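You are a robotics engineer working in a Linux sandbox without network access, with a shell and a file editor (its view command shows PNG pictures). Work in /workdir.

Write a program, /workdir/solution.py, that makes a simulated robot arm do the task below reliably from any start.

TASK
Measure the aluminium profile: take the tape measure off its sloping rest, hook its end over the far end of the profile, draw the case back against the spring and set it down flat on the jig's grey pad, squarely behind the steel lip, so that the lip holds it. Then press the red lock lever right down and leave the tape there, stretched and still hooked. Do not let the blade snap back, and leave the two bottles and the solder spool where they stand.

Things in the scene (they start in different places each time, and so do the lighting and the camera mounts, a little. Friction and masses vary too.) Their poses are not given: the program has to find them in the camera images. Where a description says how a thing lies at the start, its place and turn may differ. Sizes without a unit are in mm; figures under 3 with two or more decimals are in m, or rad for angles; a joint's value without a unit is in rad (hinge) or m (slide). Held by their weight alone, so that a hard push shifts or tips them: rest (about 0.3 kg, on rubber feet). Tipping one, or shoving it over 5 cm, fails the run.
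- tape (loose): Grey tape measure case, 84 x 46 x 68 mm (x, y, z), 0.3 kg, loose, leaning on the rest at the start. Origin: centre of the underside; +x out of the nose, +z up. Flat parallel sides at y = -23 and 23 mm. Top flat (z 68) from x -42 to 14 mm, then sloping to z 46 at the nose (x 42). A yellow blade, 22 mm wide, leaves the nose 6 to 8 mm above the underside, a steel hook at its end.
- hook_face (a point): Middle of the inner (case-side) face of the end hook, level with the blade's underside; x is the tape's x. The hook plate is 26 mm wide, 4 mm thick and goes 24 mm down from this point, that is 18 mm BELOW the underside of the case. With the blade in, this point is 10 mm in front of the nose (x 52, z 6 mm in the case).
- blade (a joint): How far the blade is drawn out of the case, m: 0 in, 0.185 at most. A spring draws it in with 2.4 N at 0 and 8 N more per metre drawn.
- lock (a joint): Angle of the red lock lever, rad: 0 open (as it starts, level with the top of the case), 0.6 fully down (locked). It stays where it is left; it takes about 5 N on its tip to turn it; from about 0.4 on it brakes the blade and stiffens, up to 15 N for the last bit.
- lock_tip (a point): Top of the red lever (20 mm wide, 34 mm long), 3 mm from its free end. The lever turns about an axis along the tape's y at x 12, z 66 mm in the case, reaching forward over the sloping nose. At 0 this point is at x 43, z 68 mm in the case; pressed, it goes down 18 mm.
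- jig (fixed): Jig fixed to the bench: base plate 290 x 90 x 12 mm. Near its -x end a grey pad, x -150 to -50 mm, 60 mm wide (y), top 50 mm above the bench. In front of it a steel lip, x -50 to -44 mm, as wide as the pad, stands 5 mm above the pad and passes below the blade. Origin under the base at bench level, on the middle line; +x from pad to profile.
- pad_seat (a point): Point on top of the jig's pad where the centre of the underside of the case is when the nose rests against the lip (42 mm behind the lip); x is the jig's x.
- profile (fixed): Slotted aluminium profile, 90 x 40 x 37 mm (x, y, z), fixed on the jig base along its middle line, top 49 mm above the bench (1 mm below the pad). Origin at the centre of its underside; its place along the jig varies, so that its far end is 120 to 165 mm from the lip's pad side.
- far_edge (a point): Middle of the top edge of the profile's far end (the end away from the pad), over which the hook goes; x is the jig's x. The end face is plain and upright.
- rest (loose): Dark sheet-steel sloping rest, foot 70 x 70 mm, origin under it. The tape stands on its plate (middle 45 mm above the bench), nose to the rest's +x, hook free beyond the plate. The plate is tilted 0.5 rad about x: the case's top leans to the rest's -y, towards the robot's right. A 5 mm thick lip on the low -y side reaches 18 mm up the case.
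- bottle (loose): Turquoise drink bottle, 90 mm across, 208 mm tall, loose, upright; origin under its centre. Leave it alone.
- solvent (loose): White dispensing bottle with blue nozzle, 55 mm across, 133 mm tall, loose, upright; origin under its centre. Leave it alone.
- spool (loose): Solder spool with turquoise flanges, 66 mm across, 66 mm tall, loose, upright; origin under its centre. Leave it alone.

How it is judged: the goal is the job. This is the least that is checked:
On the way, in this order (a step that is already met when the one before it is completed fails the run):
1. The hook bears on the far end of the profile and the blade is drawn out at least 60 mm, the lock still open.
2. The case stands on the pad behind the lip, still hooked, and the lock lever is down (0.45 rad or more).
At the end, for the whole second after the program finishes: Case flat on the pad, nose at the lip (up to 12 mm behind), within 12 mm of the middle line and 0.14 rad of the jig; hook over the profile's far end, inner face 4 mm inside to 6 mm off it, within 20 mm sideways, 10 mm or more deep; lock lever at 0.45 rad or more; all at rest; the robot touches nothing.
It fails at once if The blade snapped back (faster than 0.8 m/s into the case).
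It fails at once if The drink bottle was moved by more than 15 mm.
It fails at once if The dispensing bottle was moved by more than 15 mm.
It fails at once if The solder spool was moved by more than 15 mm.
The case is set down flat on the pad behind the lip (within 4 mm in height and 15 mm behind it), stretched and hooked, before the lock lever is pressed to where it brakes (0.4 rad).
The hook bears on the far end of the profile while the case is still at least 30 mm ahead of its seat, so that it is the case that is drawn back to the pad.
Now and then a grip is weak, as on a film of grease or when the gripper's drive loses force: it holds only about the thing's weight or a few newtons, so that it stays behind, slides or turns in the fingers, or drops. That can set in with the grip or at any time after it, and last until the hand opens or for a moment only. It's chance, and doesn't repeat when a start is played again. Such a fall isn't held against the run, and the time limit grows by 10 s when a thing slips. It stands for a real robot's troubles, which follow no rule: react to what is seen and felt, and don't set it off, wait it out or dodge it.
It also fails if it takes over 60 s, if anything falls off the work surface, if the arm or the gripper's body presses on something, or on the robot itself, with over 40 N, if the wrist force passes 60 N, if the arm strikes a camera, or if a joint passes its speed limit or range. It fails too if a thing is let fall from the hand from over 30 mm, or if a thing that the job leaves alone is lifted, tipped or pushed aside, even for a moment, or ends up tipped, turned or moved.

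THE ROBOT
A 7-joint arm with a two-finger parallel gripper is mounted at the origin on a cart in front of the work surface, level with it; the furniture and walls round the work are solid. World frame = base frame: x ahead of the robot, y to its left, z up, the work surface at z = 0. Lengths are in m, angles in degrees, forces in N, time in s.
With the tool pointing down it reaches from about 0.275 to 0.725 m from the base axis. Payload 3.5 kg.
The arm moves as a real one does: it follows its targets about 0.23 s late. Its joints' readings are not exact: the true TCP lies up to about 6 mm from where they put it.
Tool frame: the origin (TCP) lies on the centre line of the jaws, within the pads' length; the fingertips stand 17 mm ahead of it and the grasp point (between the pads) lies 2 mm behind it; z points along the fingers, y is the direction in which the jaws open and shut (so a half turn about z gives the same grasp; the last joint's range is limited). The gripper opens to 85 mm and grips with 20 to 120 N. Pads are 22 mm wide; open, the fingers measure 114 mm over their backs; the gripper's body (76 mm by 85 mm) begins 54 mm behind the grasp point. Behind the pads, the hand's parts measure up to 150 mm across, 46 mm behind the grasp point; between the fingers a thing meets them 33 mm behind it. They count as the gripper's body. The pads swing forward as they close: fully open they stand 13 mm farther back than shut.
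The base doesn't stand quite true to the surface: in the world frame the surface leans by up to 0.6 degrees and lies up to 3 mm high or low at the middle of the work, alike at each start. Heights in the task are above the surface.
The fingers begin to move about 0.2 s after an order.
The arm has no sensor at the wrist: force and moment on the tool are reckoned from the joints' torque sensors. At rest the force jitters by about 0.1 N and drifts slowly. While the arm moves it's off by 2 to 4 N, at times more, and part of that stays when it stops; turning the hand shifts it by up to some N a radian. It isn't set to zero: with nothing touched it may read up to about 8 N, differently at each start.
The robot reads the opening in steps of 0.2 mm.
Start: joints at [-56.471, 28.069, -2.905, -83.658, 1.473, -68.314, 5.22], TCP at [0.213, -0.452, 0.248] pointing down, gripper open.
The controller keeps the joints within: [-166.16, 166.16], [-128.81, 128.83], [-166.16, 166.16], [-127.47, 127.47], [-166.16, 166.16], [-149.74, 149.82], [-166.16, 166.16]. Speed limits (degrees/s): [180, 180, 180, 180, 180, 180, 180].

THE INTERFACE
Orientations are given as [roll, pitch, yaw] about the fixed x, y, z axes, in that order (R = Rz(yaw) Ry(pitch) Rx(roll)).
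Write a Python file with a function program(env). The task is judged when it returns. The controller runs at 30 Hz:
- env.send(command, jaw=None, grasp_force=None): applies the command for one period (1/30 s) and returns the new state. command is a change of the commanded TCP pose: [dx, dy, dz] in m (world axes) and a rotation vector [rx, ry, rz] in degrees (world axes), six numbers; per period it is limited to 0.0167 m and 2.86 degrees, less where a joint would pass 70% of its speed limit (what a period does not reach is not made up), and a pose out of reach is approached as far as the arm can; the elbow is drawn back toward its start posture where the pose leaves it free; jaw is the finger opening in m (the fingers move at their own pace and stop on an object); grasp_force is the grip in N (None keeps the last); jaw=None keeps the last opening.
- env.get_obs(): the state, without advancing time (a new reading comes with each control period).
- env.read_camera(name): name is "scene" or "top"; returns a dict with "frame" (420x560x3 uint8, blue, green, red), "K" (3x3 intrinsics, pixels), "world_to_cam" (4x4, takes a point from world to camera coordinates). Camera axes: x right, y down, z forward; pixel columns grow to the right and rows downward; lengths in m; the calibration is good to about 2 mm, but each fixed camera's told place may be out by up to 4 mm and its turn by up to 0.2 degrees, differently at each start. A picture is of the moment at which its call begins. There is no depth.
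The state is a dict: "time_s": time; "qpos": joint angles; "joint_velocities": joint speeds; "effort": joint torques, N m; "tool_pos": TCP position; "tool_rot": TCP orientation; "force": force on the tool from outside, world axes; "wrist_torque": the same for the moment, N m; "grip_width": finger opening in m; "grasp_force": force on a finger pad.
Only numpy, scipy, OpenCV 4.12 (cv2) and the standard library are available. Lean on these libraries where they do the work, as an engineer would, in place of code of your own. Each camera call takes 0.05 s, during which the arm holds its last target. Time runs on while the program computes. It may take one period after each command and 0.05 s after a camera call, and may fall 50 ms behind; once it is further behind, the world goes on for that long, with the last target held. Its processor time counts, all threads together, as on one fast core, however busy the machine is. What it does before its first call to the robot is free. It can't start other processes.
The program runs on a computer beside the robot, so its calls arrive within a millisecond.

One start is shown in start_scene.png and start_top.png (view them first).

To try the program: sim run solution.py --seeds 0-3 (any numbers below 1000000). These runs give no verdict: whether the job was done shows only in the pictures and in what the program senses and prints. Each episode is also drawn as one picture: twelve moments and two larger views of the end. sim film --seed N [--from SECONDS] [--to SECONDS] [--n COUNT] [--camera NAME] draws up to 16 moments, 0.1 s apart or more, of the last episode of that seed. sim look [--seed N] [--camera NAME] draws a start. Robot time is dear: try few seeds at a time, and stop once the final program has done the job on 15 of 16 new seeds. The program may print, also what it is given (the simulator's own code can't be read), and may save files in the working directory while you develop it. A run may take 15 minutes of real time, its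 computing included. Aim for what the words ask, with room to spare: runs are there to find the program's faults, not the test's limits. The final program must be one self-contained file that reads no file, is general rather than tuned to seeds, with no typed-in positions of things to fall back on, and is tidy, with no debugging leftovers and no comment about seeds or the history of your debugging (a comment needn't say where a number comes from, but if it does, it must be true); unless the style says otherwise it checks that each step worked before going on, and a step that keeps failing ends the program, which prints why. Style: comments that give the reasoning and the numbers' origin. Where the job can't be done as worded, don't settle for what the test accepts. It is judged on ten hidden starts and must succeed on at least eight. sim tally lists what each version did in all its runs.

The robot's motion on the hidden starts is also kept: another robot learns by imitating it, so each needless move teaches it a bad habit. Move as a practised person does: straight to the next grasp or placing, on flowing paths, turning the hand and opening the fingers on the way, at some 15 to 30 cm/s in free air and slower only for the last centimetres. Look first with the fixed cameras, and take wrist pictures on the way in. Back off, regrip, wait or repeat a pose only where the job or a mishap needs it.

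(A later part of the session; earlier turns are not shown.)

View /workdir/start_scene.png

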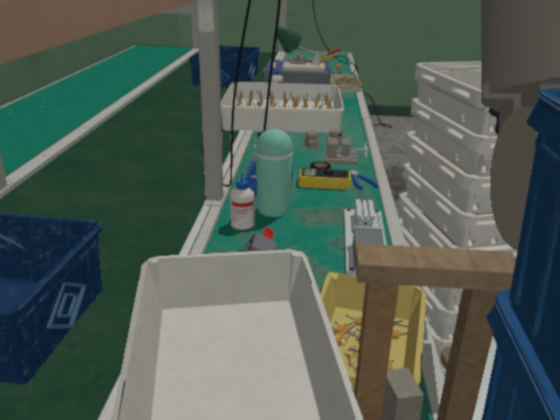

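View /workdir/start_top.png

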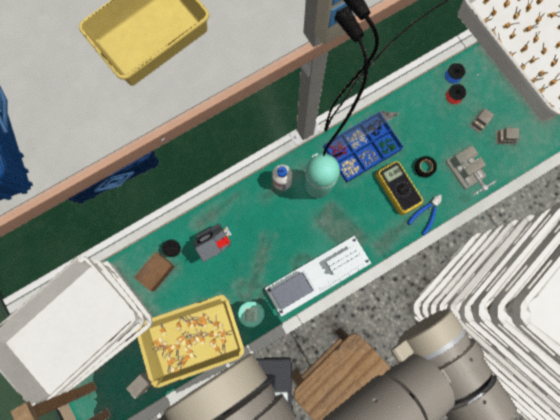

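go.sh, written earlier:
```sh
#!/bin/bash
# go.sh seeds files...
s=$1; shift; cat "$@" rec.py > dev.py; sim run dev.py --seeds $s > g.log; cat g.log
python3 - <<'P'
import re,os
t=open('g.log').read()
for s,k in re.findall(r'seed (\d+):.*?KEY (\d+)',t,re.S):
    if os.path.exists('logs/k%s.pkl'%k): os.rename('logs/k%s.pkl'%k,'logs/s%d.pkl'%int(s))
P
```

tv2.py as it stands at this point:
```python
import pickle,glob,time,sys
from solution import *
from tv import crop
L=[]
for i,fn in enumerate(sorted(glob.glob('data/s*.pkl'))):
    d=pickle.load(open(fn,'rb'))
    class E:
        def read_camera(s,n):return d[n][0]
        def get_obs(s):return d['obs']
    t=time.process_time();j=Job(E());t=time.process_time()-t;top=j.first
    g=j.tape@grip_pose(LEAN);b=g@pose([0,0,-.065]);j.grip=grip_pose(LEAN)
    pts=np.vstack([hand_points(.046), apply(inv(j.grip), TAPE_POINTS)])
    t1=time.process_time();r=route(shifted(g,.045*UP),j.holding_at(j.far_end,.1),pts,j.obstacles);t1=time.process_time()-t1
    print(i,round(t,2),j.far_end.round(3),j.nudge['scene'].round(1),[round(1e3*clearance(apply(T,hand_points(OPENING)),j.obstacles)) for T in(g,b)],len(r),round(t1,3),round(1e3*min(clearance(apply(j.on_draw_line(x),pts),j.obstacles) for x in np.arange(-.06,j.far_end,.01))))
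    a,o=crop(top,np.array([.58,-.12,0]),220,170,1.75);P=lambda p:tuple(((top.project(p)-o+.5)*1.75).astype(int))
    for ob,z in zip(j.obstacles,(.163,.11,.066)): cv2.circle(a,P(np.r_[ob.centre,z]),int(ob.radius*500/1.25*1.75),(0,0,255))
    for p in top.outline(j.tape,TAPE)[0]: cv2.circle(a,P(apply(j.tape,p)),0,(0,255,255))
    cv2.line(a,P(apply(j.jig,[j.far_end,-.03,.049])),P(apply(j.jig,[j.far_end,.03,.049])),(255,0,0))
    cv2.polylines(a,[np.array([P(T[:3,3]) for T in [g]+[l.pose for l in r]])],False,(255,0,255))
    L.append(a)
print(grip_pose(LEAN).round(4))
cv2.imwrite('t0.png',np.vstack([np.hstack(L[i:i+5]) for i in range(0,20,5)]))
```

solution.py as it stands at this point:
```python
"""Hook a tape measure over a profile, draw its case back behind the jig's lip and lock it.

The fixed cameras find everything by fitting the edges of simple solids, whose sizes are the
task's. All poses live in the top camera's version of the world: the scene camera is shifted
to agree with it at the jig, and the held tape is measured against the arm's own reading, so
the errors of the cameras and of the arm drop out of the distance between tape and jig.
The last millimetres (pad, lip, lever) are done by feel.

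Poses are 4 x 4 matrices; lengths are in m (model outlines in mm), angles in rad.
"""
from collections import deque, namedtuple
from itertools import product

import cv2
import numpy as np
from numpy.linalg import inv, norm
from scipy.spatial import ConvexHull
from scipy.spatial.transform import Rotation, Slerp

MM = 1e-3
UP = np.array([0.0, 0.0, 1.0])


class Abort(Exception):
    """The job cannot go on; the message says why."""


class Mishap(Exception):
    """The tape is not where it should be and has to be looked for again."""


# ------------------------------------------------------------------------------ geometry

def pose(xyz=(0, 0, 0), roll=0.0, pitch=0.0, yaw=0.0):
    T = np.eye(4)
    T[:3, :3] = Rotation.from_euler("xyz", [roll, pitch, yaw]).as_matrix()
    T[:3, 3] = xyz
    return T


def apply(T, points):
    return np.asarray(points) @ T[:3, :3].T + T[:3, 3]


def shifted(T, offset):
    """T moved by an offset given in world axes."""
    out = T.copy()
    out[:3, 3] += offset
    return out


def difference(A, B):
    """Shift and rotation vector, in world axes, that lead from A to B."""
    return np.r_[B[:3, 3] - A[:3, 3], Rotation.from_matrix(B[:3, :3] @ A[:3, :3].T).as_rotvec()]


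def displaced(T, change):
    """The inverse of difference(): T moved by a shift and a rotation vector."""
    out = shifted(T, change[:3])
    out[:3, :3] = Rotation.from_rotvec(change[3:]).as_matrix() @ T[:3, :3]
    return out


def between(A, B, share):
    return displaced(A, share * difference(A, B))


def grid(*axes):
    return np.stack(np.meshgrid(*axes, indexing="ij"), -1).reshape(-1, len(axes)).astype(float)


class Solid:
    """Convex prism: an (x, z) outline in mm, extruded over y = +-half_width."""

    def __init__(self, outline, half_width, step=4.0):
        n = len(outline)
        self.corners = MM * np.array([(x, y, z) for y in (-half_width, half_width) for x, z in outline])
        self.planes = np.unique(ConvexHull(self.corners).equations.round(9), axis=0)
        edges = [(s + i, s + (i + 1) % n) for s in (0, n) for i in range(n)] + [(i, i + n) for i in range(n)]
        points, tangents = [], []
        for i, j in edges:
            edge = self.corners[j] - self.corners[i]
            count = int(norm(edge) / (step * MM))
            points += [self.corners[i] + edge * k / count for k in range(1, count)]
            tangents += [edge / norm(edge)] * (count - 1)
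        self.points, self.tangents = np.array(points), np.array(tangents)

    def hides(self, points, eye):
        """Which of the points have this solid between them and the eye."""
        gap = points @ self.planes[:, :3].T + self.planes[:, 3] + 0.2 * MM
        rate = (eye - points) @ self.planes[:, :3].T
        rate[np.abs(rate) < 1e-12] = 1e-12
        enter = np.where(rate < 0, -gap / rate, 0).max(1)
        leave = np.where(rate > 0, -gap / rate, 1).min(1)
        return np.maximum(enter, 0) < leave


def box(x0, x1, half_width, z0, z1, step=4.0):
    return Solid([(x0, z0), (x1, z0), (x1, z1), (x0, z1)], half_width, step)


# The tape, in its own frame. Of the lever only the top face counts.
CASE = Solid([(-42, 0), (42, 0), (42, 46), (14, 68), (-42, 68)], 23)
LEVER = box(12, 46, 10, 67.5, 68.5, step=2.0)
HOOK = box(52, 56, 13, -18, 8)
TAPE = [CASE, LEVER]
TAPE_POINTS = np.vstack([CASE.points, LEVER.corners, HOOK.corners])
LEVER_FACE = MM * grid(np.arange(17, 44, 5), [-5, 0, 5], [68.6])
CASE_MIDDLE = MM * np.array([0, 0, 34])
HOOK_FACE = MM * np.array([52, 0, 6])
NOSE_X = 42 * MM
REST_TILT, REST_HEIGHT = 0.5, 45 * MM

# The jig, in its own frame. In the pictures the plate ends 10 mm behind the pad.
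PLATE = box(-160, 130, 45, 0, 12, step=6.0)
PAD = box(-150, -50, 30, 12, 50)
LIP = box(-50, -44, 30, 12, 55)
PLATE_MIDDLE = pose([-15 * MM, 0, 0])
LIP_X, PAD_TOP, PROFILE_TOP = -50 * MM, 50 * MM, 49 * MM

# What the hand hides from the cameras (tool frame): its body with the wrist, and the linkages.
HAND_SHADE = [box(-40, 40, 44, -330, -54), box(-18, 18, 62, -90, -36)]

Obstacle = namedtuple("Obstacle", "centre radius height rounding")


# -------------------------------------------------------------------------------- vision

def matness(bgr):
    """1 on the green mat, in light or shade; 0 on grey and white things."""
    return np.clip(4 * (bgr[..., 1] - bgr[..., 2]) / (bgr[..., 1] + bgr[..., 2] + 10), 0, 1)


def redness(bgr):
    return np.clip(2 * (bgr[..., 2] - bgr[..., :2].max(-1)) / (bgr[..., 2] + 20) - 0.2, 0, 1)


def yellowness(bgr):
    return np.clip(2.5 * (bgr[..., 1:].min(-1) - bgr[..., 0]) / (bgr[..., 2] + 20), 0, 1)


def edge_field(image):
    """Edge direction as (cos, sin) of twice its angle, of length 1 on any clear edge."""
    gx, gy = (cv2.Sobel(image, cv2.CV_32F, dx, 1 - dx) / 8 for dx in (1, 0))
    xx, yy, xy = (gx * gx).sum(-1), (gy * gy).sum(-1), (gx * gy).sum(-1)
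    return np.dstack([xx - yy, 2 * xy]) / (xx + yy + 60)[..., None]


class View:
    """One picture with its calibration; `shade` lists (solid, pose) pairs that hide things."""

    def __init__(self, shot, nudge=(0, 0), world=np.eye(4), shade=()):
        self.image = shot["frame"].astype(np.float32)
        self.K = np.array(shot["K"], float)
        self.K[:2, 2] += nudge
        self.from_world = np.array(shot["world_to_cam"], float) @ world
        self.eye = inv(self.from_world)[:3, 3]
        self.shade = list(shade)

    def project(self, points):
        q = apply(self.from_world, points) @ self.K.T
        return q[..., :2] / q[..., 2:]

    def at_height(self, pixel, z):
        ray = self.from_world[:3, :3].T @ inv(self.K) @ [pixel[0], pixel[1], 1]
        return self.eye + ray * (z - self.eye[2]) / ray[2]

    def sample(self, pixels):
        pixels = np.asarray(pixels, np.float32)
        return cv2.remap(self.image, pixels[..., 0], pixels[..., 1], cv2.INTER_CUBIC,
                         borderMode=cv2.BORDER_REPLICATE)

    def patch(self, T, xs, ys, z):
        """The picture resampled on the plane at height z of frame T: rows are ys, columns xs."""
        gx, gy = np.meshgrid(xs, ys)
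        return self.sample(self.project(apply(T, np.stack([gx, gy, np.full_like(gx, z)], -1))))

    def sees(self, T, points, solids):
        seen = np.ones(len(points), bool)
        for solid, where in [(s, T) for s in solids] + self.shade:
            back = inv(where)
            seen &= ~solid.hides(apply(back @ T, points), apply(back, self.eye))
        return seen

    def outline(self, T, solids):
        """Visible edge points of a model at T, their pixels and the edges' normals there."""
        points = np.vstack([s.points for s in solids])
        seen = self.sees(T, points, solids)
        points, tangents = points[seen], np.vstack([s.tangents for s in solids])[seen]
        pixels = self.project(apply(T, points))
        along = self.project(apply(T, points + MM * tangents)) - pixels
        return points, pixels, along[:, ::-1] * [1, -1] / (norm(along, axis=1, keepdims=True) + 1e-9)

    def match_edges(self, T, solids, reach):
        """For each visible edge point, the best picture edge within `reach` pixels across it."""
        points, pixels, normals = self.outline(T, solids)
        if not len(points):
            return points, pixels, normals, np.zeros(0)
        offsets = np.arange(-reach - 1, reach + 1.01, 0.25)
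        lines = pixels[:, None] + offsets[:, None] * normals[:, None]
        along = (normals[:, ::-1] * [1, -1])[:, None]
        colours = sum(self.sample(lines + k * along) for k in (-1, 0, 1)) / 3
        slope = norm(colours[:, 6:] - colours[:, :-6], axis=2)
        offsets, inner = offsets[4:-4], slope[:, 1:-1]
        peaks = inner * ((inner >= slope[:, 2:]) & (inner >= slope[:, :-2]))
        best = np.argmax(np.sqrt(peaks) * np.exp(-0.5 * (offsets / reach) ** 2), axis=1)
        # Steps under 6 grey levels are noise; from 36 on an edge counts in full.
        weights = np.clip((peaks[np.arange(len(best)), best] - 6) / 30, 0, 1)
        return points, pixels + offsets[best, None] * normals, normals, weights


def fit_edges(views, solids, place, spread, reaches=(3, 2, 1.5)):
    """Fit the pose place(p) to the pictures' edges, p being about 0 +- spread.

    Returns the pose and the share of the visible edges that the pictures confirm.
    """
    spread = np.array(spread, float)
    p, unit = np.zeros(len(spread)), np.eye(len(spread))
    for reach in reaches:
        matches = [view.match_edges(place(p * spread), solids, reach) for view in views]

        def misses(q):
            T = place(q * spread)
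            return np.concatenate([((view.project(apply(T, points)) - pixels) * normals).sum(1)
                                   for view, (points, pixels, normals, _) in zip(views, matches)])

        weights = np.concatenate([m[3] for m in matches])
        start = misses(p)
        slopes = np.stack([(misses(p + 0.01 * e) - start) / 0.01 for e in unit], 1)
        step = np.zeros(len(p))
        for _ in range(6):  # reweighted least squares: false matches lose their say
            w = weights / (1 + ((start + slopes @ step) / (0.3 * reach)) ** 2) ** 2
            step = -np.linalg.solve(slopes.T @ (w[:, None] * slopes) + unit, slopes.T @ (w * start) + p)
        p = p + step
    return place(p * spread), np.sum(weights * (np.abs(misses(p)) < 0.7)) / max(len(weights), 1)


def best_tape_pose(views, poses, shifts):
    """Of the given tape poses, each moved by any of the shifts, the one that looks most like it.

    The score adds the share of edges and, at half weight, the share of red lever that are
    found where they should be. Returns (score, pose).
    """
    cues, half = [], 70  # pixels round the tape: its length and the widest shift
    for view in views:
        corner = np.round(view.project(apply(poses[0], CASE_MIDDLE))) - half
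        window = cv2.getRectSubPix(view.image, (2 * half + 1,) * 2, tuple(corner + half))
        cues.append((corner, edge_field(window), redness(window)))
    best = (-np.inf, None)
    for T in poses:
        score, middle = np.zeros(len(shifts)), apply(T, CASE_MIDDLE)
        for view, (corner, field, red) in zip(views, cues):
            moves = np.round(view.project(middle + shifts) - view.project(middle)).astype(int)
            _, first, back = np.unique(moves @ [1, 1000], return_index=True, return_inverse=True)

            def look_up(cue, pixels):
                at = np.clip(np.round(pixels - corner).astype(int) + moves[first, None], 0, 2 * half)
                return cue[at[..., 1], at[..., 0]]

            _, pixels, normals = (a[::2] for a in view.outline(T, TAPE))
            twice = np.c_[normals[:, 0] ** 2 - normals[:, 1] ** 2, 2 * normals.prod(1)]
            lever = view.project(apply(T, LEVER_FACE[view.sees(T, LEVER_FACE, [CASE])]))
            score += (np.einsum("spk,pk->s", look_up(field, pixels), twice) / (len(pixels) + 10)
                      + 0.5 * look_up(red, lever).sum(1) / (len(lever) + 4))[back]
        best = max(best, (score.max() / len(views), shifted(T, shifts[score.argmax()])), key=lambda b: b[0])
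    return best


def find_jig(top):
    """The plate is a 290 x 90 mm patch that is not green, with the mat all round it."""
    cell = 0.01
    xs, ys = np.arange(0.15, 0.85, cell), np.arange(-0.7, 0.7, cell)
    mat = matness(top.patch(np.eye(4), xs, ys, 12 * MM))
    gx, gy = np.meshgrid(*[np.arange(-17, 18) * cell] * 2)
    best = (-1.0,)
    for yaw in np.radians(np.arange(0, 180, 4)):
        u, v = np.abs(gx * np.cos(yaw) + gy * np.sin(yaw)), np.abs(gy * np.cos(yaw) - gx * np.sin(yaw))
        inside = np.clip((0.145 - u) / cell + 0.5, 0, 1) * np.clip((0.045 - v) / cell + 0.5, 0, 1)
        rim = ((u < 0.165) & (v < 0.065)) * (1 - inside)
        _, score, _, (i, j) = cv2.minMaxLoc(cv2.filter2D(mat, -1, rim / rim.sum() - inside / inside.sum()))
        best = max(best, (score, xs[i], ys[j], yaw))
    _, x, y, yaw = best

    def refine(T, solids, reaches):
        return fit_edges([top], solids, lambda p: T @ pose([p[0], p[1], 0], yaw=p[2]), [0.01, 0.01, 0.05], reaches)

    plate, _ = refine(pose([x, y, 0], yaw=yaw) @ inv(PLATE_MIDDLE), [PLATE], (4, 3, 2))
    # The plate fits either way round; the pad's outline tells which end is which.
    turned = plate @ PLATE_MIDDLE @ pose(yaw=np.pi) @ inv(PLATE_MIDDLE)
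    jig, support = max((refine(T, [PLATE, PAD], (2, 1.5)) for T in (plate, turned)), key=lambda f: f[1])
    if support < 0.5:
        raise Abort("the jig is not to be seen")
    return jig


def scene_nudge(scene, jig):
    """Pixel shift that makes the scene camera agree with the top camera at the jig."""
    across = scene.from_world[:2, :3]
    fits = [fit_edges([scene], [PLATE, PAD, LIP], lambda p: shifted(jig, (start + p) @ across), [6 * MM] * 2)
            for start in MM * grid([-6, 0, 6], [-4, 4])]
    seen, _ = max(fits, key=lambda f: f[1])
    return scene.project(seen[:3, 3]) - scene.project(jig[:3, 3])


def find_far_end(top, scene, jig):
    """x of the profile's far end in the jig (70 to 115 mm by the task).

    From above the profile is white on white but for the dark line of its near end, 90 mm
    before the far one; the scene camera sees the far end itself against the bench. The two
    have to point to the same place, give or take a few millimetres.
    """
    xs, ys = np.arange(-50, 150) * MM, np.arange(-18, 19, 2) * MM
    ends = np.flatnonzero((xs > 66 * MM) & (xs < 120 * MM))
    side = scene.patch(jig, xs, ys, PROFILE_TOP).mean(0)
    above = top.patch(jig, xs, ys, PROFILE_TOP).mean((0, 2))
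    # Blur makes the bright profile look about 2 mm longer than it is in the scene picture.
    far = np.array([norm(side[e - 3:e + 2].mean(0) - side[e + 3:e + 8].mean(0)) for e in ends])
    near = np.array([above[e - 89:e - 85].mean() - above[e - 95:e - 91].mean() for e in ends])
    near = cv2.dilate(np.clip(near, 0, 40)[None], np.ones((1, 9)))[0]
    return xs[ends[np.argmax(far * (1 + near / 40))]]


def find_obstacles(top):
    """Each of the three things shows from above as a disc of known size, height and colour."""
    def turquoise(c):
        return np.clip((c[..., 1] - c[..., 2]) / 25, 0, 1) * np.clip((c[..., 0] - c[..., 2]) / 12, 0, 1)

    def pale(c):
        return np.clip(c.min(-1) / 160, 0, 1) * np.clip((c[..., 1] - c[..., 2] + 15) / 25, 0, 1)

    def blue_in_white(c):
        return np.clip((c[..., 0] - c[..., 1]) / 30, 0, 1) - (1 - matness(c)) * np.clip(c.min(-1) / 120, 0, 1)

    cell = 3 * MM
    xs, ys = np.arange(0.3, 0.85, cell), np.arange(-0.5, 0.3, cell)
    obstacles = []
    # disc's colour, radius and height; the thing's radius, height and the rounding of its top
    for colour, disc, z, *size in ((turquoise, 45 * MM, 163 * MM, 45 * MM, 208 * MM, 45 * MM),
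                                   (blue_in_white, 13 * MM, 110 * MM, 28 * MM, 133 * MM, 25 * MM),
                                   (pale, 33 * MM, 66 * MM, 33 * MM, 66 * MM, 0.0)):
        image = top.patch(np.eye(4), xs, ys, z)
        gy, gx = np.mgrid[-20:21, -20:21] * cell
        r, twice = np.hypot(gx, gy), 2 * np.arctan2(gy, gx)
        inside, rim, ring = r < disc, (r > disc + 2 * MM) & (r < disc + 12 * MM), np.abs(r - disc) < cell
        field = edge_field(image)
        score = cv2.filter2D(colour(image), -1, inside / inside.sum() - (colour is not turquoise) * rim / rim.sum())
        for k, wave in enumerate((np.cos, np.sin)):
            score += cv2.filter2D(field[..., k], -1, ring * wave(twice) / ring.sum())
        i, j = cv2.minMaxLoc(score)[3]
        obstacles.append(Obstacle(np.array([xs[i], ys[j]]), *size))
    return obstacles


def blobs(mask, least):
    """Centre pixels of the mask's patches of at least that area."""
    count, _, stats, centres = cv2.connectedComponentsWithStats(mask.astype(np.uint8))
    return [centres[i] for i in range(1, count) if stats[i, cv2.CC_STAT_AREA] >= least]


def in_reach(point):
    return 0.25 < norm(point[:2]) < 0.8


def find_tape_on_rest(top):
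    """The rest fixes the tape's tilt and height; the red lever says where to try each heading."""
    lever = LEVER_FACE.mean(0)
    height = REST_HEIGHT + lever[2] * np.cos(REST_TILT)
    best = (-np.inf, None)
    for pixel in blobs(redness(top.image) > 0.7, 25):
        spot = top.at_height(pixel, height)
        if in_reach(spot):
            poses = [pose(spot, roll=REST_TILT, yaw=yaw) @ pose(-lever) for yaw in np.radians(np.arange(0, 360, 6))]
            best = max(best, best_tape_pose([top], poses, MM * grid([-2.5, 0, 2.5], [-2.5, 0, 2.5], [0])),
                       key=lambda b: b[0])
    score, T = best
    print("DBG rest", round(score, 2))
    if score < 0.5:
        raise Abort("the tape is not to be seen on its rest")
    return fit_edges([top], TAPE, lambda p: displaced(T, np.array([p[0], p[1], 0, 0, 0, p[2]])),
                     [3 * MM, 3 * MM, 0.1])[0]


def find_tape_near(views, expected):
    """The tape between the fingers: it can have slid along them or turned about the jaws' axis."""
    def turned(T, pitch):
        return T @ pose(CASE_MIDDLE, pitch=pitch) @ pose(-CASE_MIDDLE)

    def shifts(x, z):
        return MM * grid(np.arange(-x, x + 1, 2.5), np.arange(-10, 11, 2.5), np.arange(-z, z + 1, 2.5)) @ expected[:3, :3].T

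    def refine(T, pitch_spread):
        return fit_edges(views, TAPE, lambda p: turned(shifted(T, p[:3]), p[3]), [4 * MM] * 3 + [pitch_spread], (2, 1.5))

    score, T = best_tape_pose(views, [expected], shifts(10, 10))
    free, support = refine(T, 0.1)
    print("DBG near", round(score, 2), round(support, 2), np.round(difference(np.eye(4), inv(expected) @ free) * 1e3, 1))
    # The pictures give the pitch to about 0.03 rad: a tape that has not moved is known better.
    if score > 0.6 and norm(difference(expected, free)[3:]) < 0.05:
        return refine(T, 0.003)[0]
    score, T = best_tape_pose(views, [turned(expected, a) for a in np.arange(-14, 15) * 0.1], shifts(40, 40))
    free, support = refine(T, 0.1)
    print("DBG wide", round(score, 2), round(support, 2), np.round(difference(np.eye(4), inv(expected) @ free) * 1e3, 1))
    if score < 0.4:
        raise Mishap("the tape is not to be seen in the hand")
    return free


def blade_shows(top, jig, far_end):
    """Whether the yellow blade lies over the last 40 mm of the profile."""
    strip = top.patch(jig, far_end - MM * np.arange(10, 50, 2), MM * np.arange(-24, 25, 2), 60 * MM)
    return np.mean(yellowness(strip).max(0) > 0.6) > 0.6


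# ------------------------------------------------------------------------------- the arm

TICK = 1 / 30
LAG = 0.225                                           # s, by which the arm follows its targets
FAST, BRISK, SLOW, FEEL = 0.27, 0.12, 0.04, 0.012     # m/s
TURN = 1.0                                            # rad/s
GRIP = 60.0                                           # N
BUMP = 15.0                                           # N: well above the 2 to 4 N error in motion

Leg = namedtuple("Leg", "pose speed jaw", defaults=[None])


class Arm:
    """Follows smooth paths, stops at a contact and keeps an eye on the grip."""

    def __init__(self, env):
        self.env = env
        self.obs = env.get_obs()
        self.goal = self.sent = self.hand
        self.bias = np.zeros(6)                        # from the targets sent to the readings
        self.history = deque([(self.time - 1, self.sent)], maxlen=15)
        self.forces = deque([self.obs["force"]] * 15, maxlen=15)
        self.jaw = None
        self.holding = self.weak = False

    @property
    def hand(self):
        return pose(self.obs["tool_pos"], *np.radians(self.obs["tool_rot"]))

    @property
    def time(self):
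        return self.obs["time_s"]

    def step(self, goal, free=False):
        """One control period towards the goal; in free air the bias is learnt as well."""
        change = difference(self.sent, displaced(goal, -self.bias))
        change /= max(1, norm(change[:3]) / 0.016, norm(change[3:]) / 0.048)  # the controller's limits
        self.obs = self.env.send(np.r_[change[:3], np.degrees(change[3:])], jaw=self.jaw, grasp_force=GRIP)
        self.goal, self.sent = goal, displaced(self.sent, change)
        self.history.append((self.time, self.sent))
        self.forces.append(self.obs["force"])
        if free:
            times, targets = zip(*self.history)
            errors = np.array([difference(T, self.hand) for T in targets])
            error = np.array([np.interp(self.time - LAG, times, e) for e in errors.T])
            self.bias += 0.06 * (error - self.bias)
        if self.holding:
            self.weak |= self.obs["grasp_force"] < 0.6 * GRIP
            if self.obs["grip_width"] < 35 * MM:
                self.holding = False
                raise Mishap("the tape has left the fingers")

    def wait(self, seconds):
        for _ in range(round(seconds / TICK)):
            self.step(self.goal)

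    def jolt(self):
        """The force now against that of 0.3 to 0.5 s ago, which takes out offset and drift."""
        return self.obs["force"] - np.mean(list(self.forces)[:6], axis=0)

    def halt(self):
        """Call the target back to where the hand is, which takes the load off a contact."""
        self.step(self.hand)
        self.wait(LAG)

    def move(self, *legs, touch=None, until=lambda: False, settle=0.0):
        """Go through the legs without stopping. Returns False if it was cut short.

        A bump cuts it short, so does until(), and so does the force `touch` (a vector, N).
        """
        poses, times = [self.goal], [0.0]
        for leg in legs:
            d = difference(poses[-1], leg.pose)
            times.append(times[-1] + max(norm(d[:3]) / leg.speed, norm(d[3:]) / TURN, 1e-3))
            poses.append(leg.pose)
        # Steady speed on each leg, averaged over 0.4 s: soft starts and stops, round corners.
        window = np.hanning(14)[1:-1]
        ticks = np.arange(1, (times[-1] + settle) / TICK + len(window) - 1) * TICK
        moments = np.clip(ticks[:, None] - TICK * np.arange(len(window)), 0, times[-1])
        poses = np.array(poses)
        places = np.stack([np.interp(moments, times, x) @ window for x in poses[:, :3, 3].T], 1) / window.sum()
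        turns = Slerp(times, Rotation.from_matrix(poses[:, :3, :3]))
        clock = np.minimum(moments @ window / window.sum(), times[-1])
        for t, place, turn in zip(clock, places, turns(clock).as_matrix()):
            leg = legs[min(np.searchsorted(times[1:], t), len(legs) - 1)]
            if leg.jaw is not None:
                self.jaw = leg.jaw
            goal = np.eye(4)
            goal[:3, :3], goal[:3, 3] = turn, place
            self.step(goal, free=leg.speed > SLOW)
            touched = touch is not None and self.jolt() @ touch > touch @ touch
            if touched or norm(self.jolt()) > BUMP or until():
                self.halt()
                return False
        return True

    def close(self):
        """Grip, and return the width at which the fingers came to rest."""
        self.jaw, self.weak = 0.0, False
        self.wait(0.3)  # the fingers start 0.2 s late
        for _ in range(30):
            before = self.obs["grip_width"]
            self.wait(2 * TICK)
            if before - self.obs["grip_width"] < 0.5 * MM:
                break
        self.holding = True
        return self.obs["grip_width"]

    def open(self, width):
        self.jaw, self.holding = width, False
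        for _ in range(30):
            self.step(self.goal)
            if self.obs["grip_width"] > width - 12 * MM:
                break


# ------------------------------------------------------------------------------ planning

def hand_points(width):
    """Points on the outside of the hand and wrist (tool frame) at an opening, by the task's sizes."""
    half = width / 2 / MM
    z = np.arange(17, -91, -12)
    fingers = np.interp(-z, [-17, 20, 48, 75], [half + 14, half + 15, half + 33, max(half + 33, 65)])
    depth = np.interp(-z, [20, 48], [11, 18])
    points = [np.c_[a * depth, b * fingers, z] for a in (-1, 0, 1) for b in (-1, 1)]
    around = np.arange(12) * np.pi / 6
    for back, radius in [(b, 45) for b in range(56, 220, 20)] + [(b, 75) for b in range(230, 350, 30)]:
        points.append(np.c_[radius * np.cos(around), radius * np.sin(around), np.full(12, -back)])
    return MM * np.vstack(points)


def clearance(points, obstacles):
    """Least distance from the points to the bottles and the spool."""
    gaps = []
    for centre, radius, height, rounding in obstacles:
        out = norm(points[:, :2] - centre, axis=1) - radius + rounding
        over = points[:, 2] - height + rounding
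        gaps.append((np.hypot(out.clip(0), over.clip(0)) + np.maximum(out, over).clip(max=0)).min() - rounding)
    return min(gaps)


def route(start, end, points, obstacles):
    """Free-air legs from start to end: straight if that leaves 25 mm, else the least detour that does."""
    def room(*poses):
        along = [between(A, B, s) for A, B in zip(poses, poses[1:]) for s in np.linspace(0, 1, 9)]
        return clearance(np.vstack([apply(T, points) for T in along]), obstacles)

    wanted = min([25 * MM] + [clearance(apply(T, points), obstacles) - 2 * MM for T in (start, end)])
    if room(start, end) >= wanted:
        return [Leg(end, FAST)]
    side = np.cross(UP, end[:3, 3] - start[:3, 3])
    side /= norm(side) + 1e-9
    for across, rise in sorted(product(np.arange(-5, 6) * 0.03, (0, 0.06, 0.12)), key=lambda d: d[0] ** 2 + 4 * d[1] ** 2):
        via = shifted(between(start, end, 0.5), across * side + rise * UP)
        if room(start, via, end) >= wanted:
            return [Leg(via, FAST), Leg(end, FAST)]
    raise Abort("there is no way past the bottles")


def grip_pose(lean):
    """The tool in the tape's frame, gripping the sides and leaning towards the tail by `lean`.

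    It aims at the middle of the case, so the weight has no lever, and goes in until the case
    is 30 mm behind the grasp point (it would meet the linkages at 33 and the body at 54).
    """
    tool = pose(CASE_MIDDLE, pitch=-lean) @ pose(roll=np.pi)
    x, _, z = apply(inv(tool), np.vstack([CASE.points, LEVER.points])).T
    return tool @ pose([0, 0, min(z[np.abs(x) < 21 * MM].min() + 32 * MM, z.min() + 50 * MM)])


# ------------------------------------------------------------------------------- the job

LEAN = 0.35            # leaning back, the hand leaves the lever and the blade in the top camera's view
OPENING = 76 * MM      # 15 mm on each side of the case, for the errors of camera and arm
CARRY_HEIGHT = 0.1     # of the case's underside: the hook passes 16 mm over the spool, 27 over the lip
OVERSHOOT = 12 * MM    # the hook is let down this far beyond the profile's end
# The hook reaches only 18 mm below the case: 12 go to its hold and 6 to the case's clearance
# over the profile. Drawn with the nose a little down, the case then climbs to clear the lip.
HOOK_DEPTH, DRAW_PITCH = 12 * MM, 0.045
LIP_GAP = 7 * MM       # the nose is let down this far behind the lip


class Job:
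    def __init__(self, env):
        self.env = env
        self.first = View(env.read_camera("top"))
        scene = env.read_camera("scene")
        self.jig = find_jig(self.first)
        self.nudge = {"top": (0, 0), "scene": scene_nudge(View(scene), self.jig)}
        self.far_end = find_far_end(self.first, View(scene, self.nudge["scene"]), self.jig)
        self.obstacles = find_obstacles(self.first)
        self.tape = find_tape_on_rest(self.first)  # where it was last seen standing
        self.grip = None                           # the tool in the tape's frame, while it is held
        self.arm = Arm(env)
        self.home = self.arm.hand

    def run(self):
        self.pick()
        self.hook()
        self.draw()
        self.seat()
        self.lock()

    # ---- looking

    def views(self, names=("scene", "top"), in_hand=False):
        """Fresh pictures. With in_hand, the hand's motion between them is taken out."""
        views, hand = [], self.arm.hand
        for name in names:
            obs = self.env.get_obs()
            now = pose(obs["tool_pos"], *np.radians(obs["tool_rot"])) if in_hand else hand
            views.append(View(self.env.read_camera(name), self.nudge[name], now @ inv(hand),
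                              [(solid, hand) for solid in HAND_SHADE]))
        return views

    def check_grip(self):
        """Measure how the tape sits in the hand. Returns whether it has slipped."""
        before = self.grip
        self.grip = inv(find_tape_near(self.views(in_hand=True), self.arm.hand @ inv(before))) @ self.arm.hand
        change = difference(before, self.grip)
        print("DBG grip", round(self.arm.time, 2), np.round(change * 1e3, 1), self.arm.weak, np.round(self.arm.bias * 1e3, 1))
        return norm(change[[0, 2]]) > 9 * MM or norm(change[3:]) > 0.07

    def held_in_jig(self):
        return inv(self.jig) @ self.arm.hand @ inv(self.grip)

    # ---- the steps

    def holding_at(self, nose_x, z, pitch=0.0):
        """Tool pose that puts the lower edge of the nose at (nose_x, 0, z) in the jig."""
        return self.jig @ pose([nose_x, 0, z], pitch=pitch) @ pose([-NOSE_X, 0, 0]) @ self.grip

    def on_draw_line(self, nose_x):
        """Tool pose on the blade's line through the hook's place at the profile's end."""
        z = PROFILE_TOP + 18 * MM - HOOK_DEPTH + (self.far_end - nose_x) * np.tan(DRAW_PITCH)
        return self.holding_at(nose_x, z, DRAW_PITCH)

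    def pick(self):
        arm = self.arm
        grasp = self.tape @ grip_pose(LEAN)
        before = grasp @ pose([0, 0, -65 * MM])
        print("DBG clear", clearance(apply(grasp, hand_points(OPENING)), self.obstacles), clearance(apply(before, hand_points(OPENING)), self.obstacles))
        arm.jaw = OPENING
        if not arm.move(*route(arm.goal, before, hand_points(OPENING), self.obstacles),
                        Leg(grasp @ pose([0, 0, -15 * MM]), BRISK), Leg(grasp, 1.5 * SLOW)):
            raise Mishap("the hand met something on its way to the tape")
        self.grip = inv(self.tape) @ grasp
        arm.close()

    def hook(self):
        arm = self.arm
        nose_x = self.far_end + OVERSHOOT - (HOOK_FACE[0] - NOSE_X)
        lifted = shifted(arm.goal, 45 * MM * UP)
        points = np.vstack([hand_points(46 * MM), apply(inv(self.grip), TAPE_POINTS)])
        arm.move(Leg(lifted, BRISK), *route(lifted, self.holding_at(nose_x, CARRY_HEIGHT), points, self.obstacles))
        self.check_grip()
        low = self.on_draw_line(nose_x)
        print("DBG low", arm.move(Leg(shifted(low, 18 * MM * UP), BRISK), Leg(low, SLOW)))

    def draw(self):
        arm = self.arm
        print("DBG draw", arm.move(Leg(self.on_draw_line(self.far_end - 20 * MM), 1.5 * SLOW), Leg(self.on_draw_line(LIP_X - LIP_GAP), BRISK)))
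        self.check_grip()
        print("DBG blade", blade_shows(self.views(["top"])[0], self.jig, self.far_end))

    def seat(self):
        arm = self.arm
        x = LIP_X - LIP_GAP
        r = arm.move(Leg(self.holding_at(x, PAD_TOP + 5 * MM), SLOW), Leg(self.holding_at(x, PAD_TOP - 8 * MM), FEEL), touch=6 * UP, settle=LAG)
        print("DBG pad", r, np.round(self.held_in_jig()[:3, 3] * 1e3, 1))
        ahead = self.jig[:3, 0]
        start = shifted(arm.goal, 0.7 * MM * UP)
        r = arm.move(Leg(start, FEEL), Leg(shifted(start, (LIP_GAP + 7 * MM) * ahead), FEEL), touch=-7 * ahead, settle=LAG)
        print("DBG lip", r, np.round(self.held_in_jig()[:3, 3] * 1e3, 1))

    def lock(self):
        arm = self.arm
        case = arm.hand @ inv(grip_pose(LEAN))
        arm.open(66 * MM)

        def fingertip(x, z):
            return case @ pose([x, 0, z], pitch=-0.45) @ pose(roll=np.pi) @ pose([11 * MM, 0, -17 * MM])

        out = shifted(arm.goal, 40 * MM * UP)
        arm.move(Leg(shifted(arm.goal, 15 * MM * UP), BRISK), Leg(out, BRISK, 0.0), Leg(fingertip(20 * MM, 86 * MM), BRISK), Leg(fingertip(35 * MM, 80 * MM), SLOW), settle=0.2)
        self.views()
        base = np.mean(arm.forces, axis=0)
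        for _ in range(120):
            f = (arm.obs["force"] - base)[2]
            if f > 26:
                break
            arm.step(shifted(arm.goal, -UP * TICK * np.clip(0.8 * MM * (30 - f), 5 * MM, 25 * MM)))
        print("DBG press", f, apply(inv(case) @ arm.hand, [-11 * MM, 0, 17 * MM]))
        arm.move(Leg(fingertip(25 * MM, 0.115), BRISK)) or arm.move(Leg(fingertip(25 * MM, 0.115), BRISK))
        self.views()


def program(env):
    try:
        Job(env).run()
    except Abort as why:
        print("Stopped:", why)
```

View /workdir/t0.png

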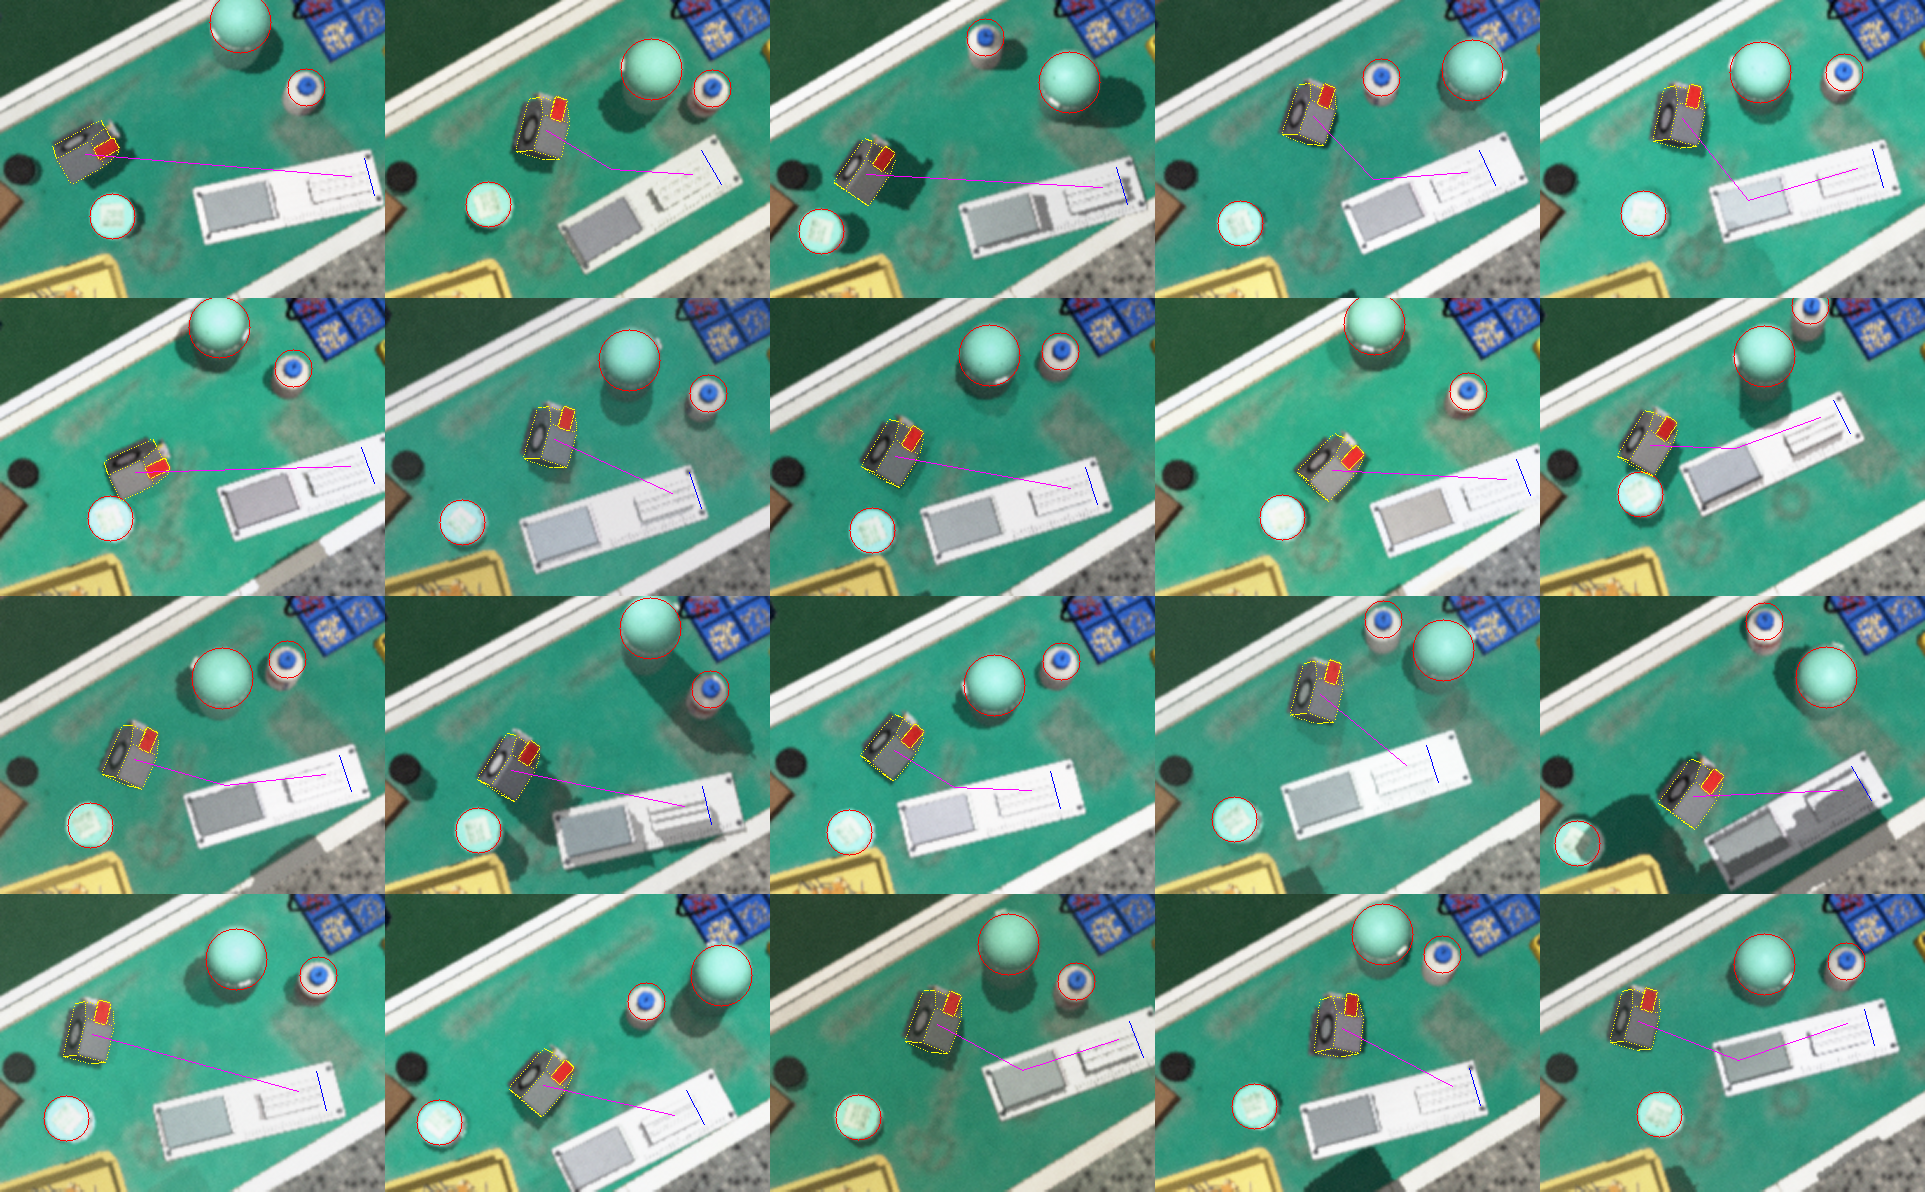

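```bash
cd /workdir; python3 - <<'E'
s=open('solution.py').read()
a=s.index('    across = scene.from_world[:2, :3]');b=s.index('def find_far_end')
s=s[:a]+'''    solids = [PLATE, PAD, LIP]
    _, pixels, normals = scene.outline(jig, solids)
    moves = grid(*[np.arange(-5, 5.1, 0.5)] * 2)  # the cameras' errors add up to 5 pixels at most
    # Seen end on, the jig's cross edges are easily mixed up: first go by where the green ends.
    ahead, behind = (matness(scene.sample(pixels + k * normals + moves[:, None])) for k in (1, -1))
    move = moves[np.argmax(np.square(ahead - behind).sum(1))]
    across = scene.from_world[:2, :3]
    start = move * apply(scene.from_world, jig[:3, 3])[2] / scene.K[0, 0]
    seen, _ = fit_edges([scene], solids, lambda p: shifted(jig, (start + p) @ across), [3 * MM] * 2, (1.5, 1.5))
    print("DBG move", move)
    return scene.project(seen[:3, 3]) - scene.project(jig[:3, 3])


'''+s[b:]
s=s.replace('''    def holding_at(self, nose_x, z, pitch=0.0):''','''    def holding_at(self, nose_x, z, pitch=0.0, roll=0.0):''').replace("pose([nose_x, 0, z], pitch=pitch)","pose([nose_x, 0, z], roll, pitch)")
s=s.replace('''        return self.holding_at(nose_x, z, DRAW_PITCH)
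''','''        # Rolled, the case's low edge needs lifting by half the profile's width times the roll.
        return self.holding_at(nose_x, z + 20 * MM * abs(self.roll), DRAW_PITCH, self.roll)

    def choose_roll(self):
        """Where a bottle stands close to the jig, the hand leans away from it until it has 18 mm."""
        rooms = {}
        for self.roll in (0.0, 0.04, -0.04, 0.08, -0.08, 0.12, -0.12):
            poses = [self.on_draw_line(x) for x in np.linspace(LIP_X, self.far_end, 12)]
            rooms[self.roll] = min(18 * MM, clearance(np.vstack([apply(T, HOLDING) for T in poses]), self.obstacles))
        self.roll = max(rooms, key=rooms.get)
''')
s=s.replace("        self.arm = Arm(env)\n","        self.roll = 0.0                            # of the tape, while it is hooked and drawn\n        self.arm = Arm(env)\n")
s=s.replace("max(half + 33, 65)","max(half + 33, 67)").replace("np.linspace(0, 1, 9)","np.linspace(0, 1, 14)")
s=s.replace("def clearance(","HOLDING = hand_points(46 * MM)\n\n\ndef clearance(").replace("np.vstack([hand_points(46 * MM),","np.vstack([HOLDING,")
s=s.replace("        lifted = shifted(arm.goal, 45","        self.choose_roll()\n        lifted = shifted(arm.goal, 45").replace("self.holding_at(nose_x, CARRY_HEIGHT)","self.holding_at(nose_x, CARRY_HEIGHT, roll=self.roll)")
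open('solution.py','w').write(s)
E
sed -i 's/;j.grip=grip_pose(LEAN)$/;j.grip=grip_pose(LEAN);j.choose_roll()/' tv2.py
OMP_NUM_THREADS=1 python3 tv2.py | paste - - -; ./go.sh 1,9,0 solution.py
```

```text
DBG move [ 4.5 -0.5]	DBG rest 0.99	0 0.83 0.103 [ 3.9 -0.5] [12, 30] 1 0.005 71
DBG move [-1.  3.]	DBG rest 1.01	1 0.62 0.098 [-0.9  2.7] [74, 82] 2 0.014 52
DBG move [2. 2.]	DBG rest 1.05	2 0.6 0.095 [1.8 1.6] [57, 86] 1 0.003 49
DBG move [-1. -2.]	DBG rest 1.03	3 0.56 0.071 [-1.3 -1.5] [50, 64] 2 0.031 53
DBG move [-1.5 -1.5]	DBG rest 1.06	4 0.58 0.099 [-1.8 -1.3] [31, 40] 2 0.035 57
DBG move [-2. -3.]	DBG rest 0.99	5 0.6 0.067 [-2.2 -3.1] [16, 31] 1 0.003 95
DBG move [-1.  -1.5]	DBG rest 1.0	6 0.57 0.117 [-1.3 -0.6] [73, 91] 1 0.005 72
DBG move [2.5 1. ]	DBG rest 1.01	7 0.61 0.104 [1.8 1.4] [49, 69] 1 0.003 58
DBG move [-1.5 -3. ]	DBG rest 1.05	8 0.59 0.071 [-1.4 -2.9] [53, 78] 1 0.003 74
DBG move [ 3.5 -0.5]	DBG rest 1.04	9 0.55 0.097 [ 3.1 -0.8] [29, 41] 2 0.016 20
DBG move [ 1.  -0.5]	DBG rest 1.06	10 0.58 0.094 [ 0.8 -0.2] [64, 99] 2 0.014 66
DBG move [-1. -1.]	DBG rest 1.03	11 0.6 0.074 [-0.8 -1.3] [49, 71] 1 0.003 96
DBG move [ 1.5 -1.5]	DBG rest 1.03	12 0.57 0.087 [ 1.1 -1.1] [67, 92] 2 0.015 50
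DBG move [ 3.  -1.5]	DBG rest 1.01	13 0.56 0.073 [ 2.4 -0.9] [72, 77] 1 0.003 60
DBG move [-1.  -0.5]	DBG rest 1.05	14 0.57 0.102 [-0.7 -0.3] [127, 142] 1 0.004 58
DBG move [ 4. -2.]	DBG rest 1.05	15 0.57 0.08 [ 3.6 -1.7] [66, 101] 1 0.004 92
DBG move [-2.5  1.5]	DBG rest 1.08	16 0.59 0.078 [-2.3  2.3] [111, 129] 1 0.004 107
DBG move [-2.  -2.5]	DBG rest 0.99	17 0.57 0.074 [-2.5 -2.6] [68, 91] 2 0.025 35
DBG move [ 3.  -0.5]	DBG rest 0.96	18 0.59 0.114 [2.2 0.5] [64, 91] 1 0.003 53
DBG move [ 2.  -1.5]	DBG rest 1.02	19 0.57 0.086 [ 2.1 -0.7] [63, 78] 2 0.024 19
[[ 0.9394 -0.      0.3429 -0.004 ]	 [ 0.     -1.     -0.      0.    ]	 [ 0.3429  0.     -0.9394  0.0449]
 [ 0.      0.      0.      1.    ]]		
seed 1: ran (15.57 s, 0.12 s of it while the program computed)
  peaks (forces smoothed over 0.04 s; joint_speed as a share of its limit): {'wrist_N': 43.0, 'joint_speed': 0.39}
  printed:
    KEY 89661
    DBG move [-1.  3.]
    DBG rest 1.0
    DBG clear 0.0739708664033902 0.08217906274470725
    DBG near 0.63 0.62 [ -2.2   0.4   4.7   0.  -27.5  -0. ]
    DBG grip 5.29 [ 3.7 -0.4 -4.7 -0.   0.1  0. ] False [ 1.  -2.2  1.5  1.7 -1.9 -4.8]
    DBG low True
    DBG draw True
    DBG near 0.61 0.62 [-0.3 -1.9  9.3 -0.  -1.6 -0. ]
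    DBG grip 8.32 [ 0.4  1.9 -9.5  0.   0.  -0. ] False [ 0.9 -2.5  2.5 -6.2 -3.2 -0.1]
    DBG blade True
    DBG pad False [-96.3  -0.5  60.3]
    DBG lip False [-96.5  -1.5  60.5]
    DBG press 28.223085800597218 [0.037385   0.00174832 0.05855508]
seed 9: ran (15.98 s, 0.2 s of it while the program computed)
  peaks (forces smoothed over 0.04 s; joint_speed as a share of its limit): {'wrist_N': 45.26, 'joint_speed': 0.31}
  printed:
    KEY 29554
    DBG move [3.5 0. ]
    DBG rest 1.04
    DBG clear 0.029163642424085534 0.04055215964218521
    DBG near 0.72 0.77 [-4.6  4.9  7.6  0.  22.1  0. ]
    DBG grip 5.57 [ 3.6 -4.9 -8.7  0.  -0.  -0. ] False [ 1.4 -0.4  0.7  2.8 -1.9 -1.8]
    DBG low True
    DBG draw True
    DBG near 0.67 0.55 [ -2.3  -1.5  -6.3  -0.  -20.3   0. ]
    DBG grip 8.6 [3.3 1.5 7.  0.  0.1 0. ] False [ 0.8 -2.4  2.4 -6.2 -2.5 -0.9]
    DBG blade True
    DBG pad False [-99.7   0.2  48.8]
    DBG lip False [-99.8   0.2  48.9]
    DBG press 28.430303456981157 [0.03652605 0.00113615 0.05845745]
seed 0: ran (19.88 s, 0.37 s of it while the program computed)
  peaks (forces smoothed over 0.04 s; joint_speed as a share of its limit): {'wrist_N': 23.72, 'joint_speed': 0.36}
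  printed:
    KEY 24224
    DBG move [ 4.5 -0.5]
    DBG rest 0.99
    DBG clear 0.012146840866883377 0.03023548664474317
    DBG near 0.5 0.52 [-0.   1.   2.5 -0.  12.   0. ]
    DBG wide 0.55 0.58 [  5.6  10.   29.   -0.  -67.1   0. ]
    DBG grip 4.8 [ -4.5 -10.  -28.3   0.   67.1  -0. ] False [-0.3 -3.3  2.5 -4.7  0.3 -4.3]
    DBG low False
    DBG draw False
    DBG near 0.65 0.63 [-11.7  -6.7  -7.7  -0.   76.4   0. ]
    DBG wide 0.71 0.6 [ -7.7  -8.4 -27.3  -0.   60.   -0. ]
    DBG grip 8.63 [  5.1   8.4  27.2  -0.  -60.   -0. ] False [ 3.1 -4.1  3.2 -7.7 -4.5 -1. ]
    DBG blade False
    DBG pad False [-66.2  52.6  54. ]
    DBG lip True [-55.2  53.3  53.5]
    DBG press 0.5230826546631038 [ 0.04141966 -0.01640823 -0.00772817]
seed 0 drawn, picture: /workdir/pics/film_27_0.png
seed 1 drawn, picture: /workdir/pics/film_27_1.png
seed 9 drawn, picture: /workdir/pics/film_27_9.png
3 run
```

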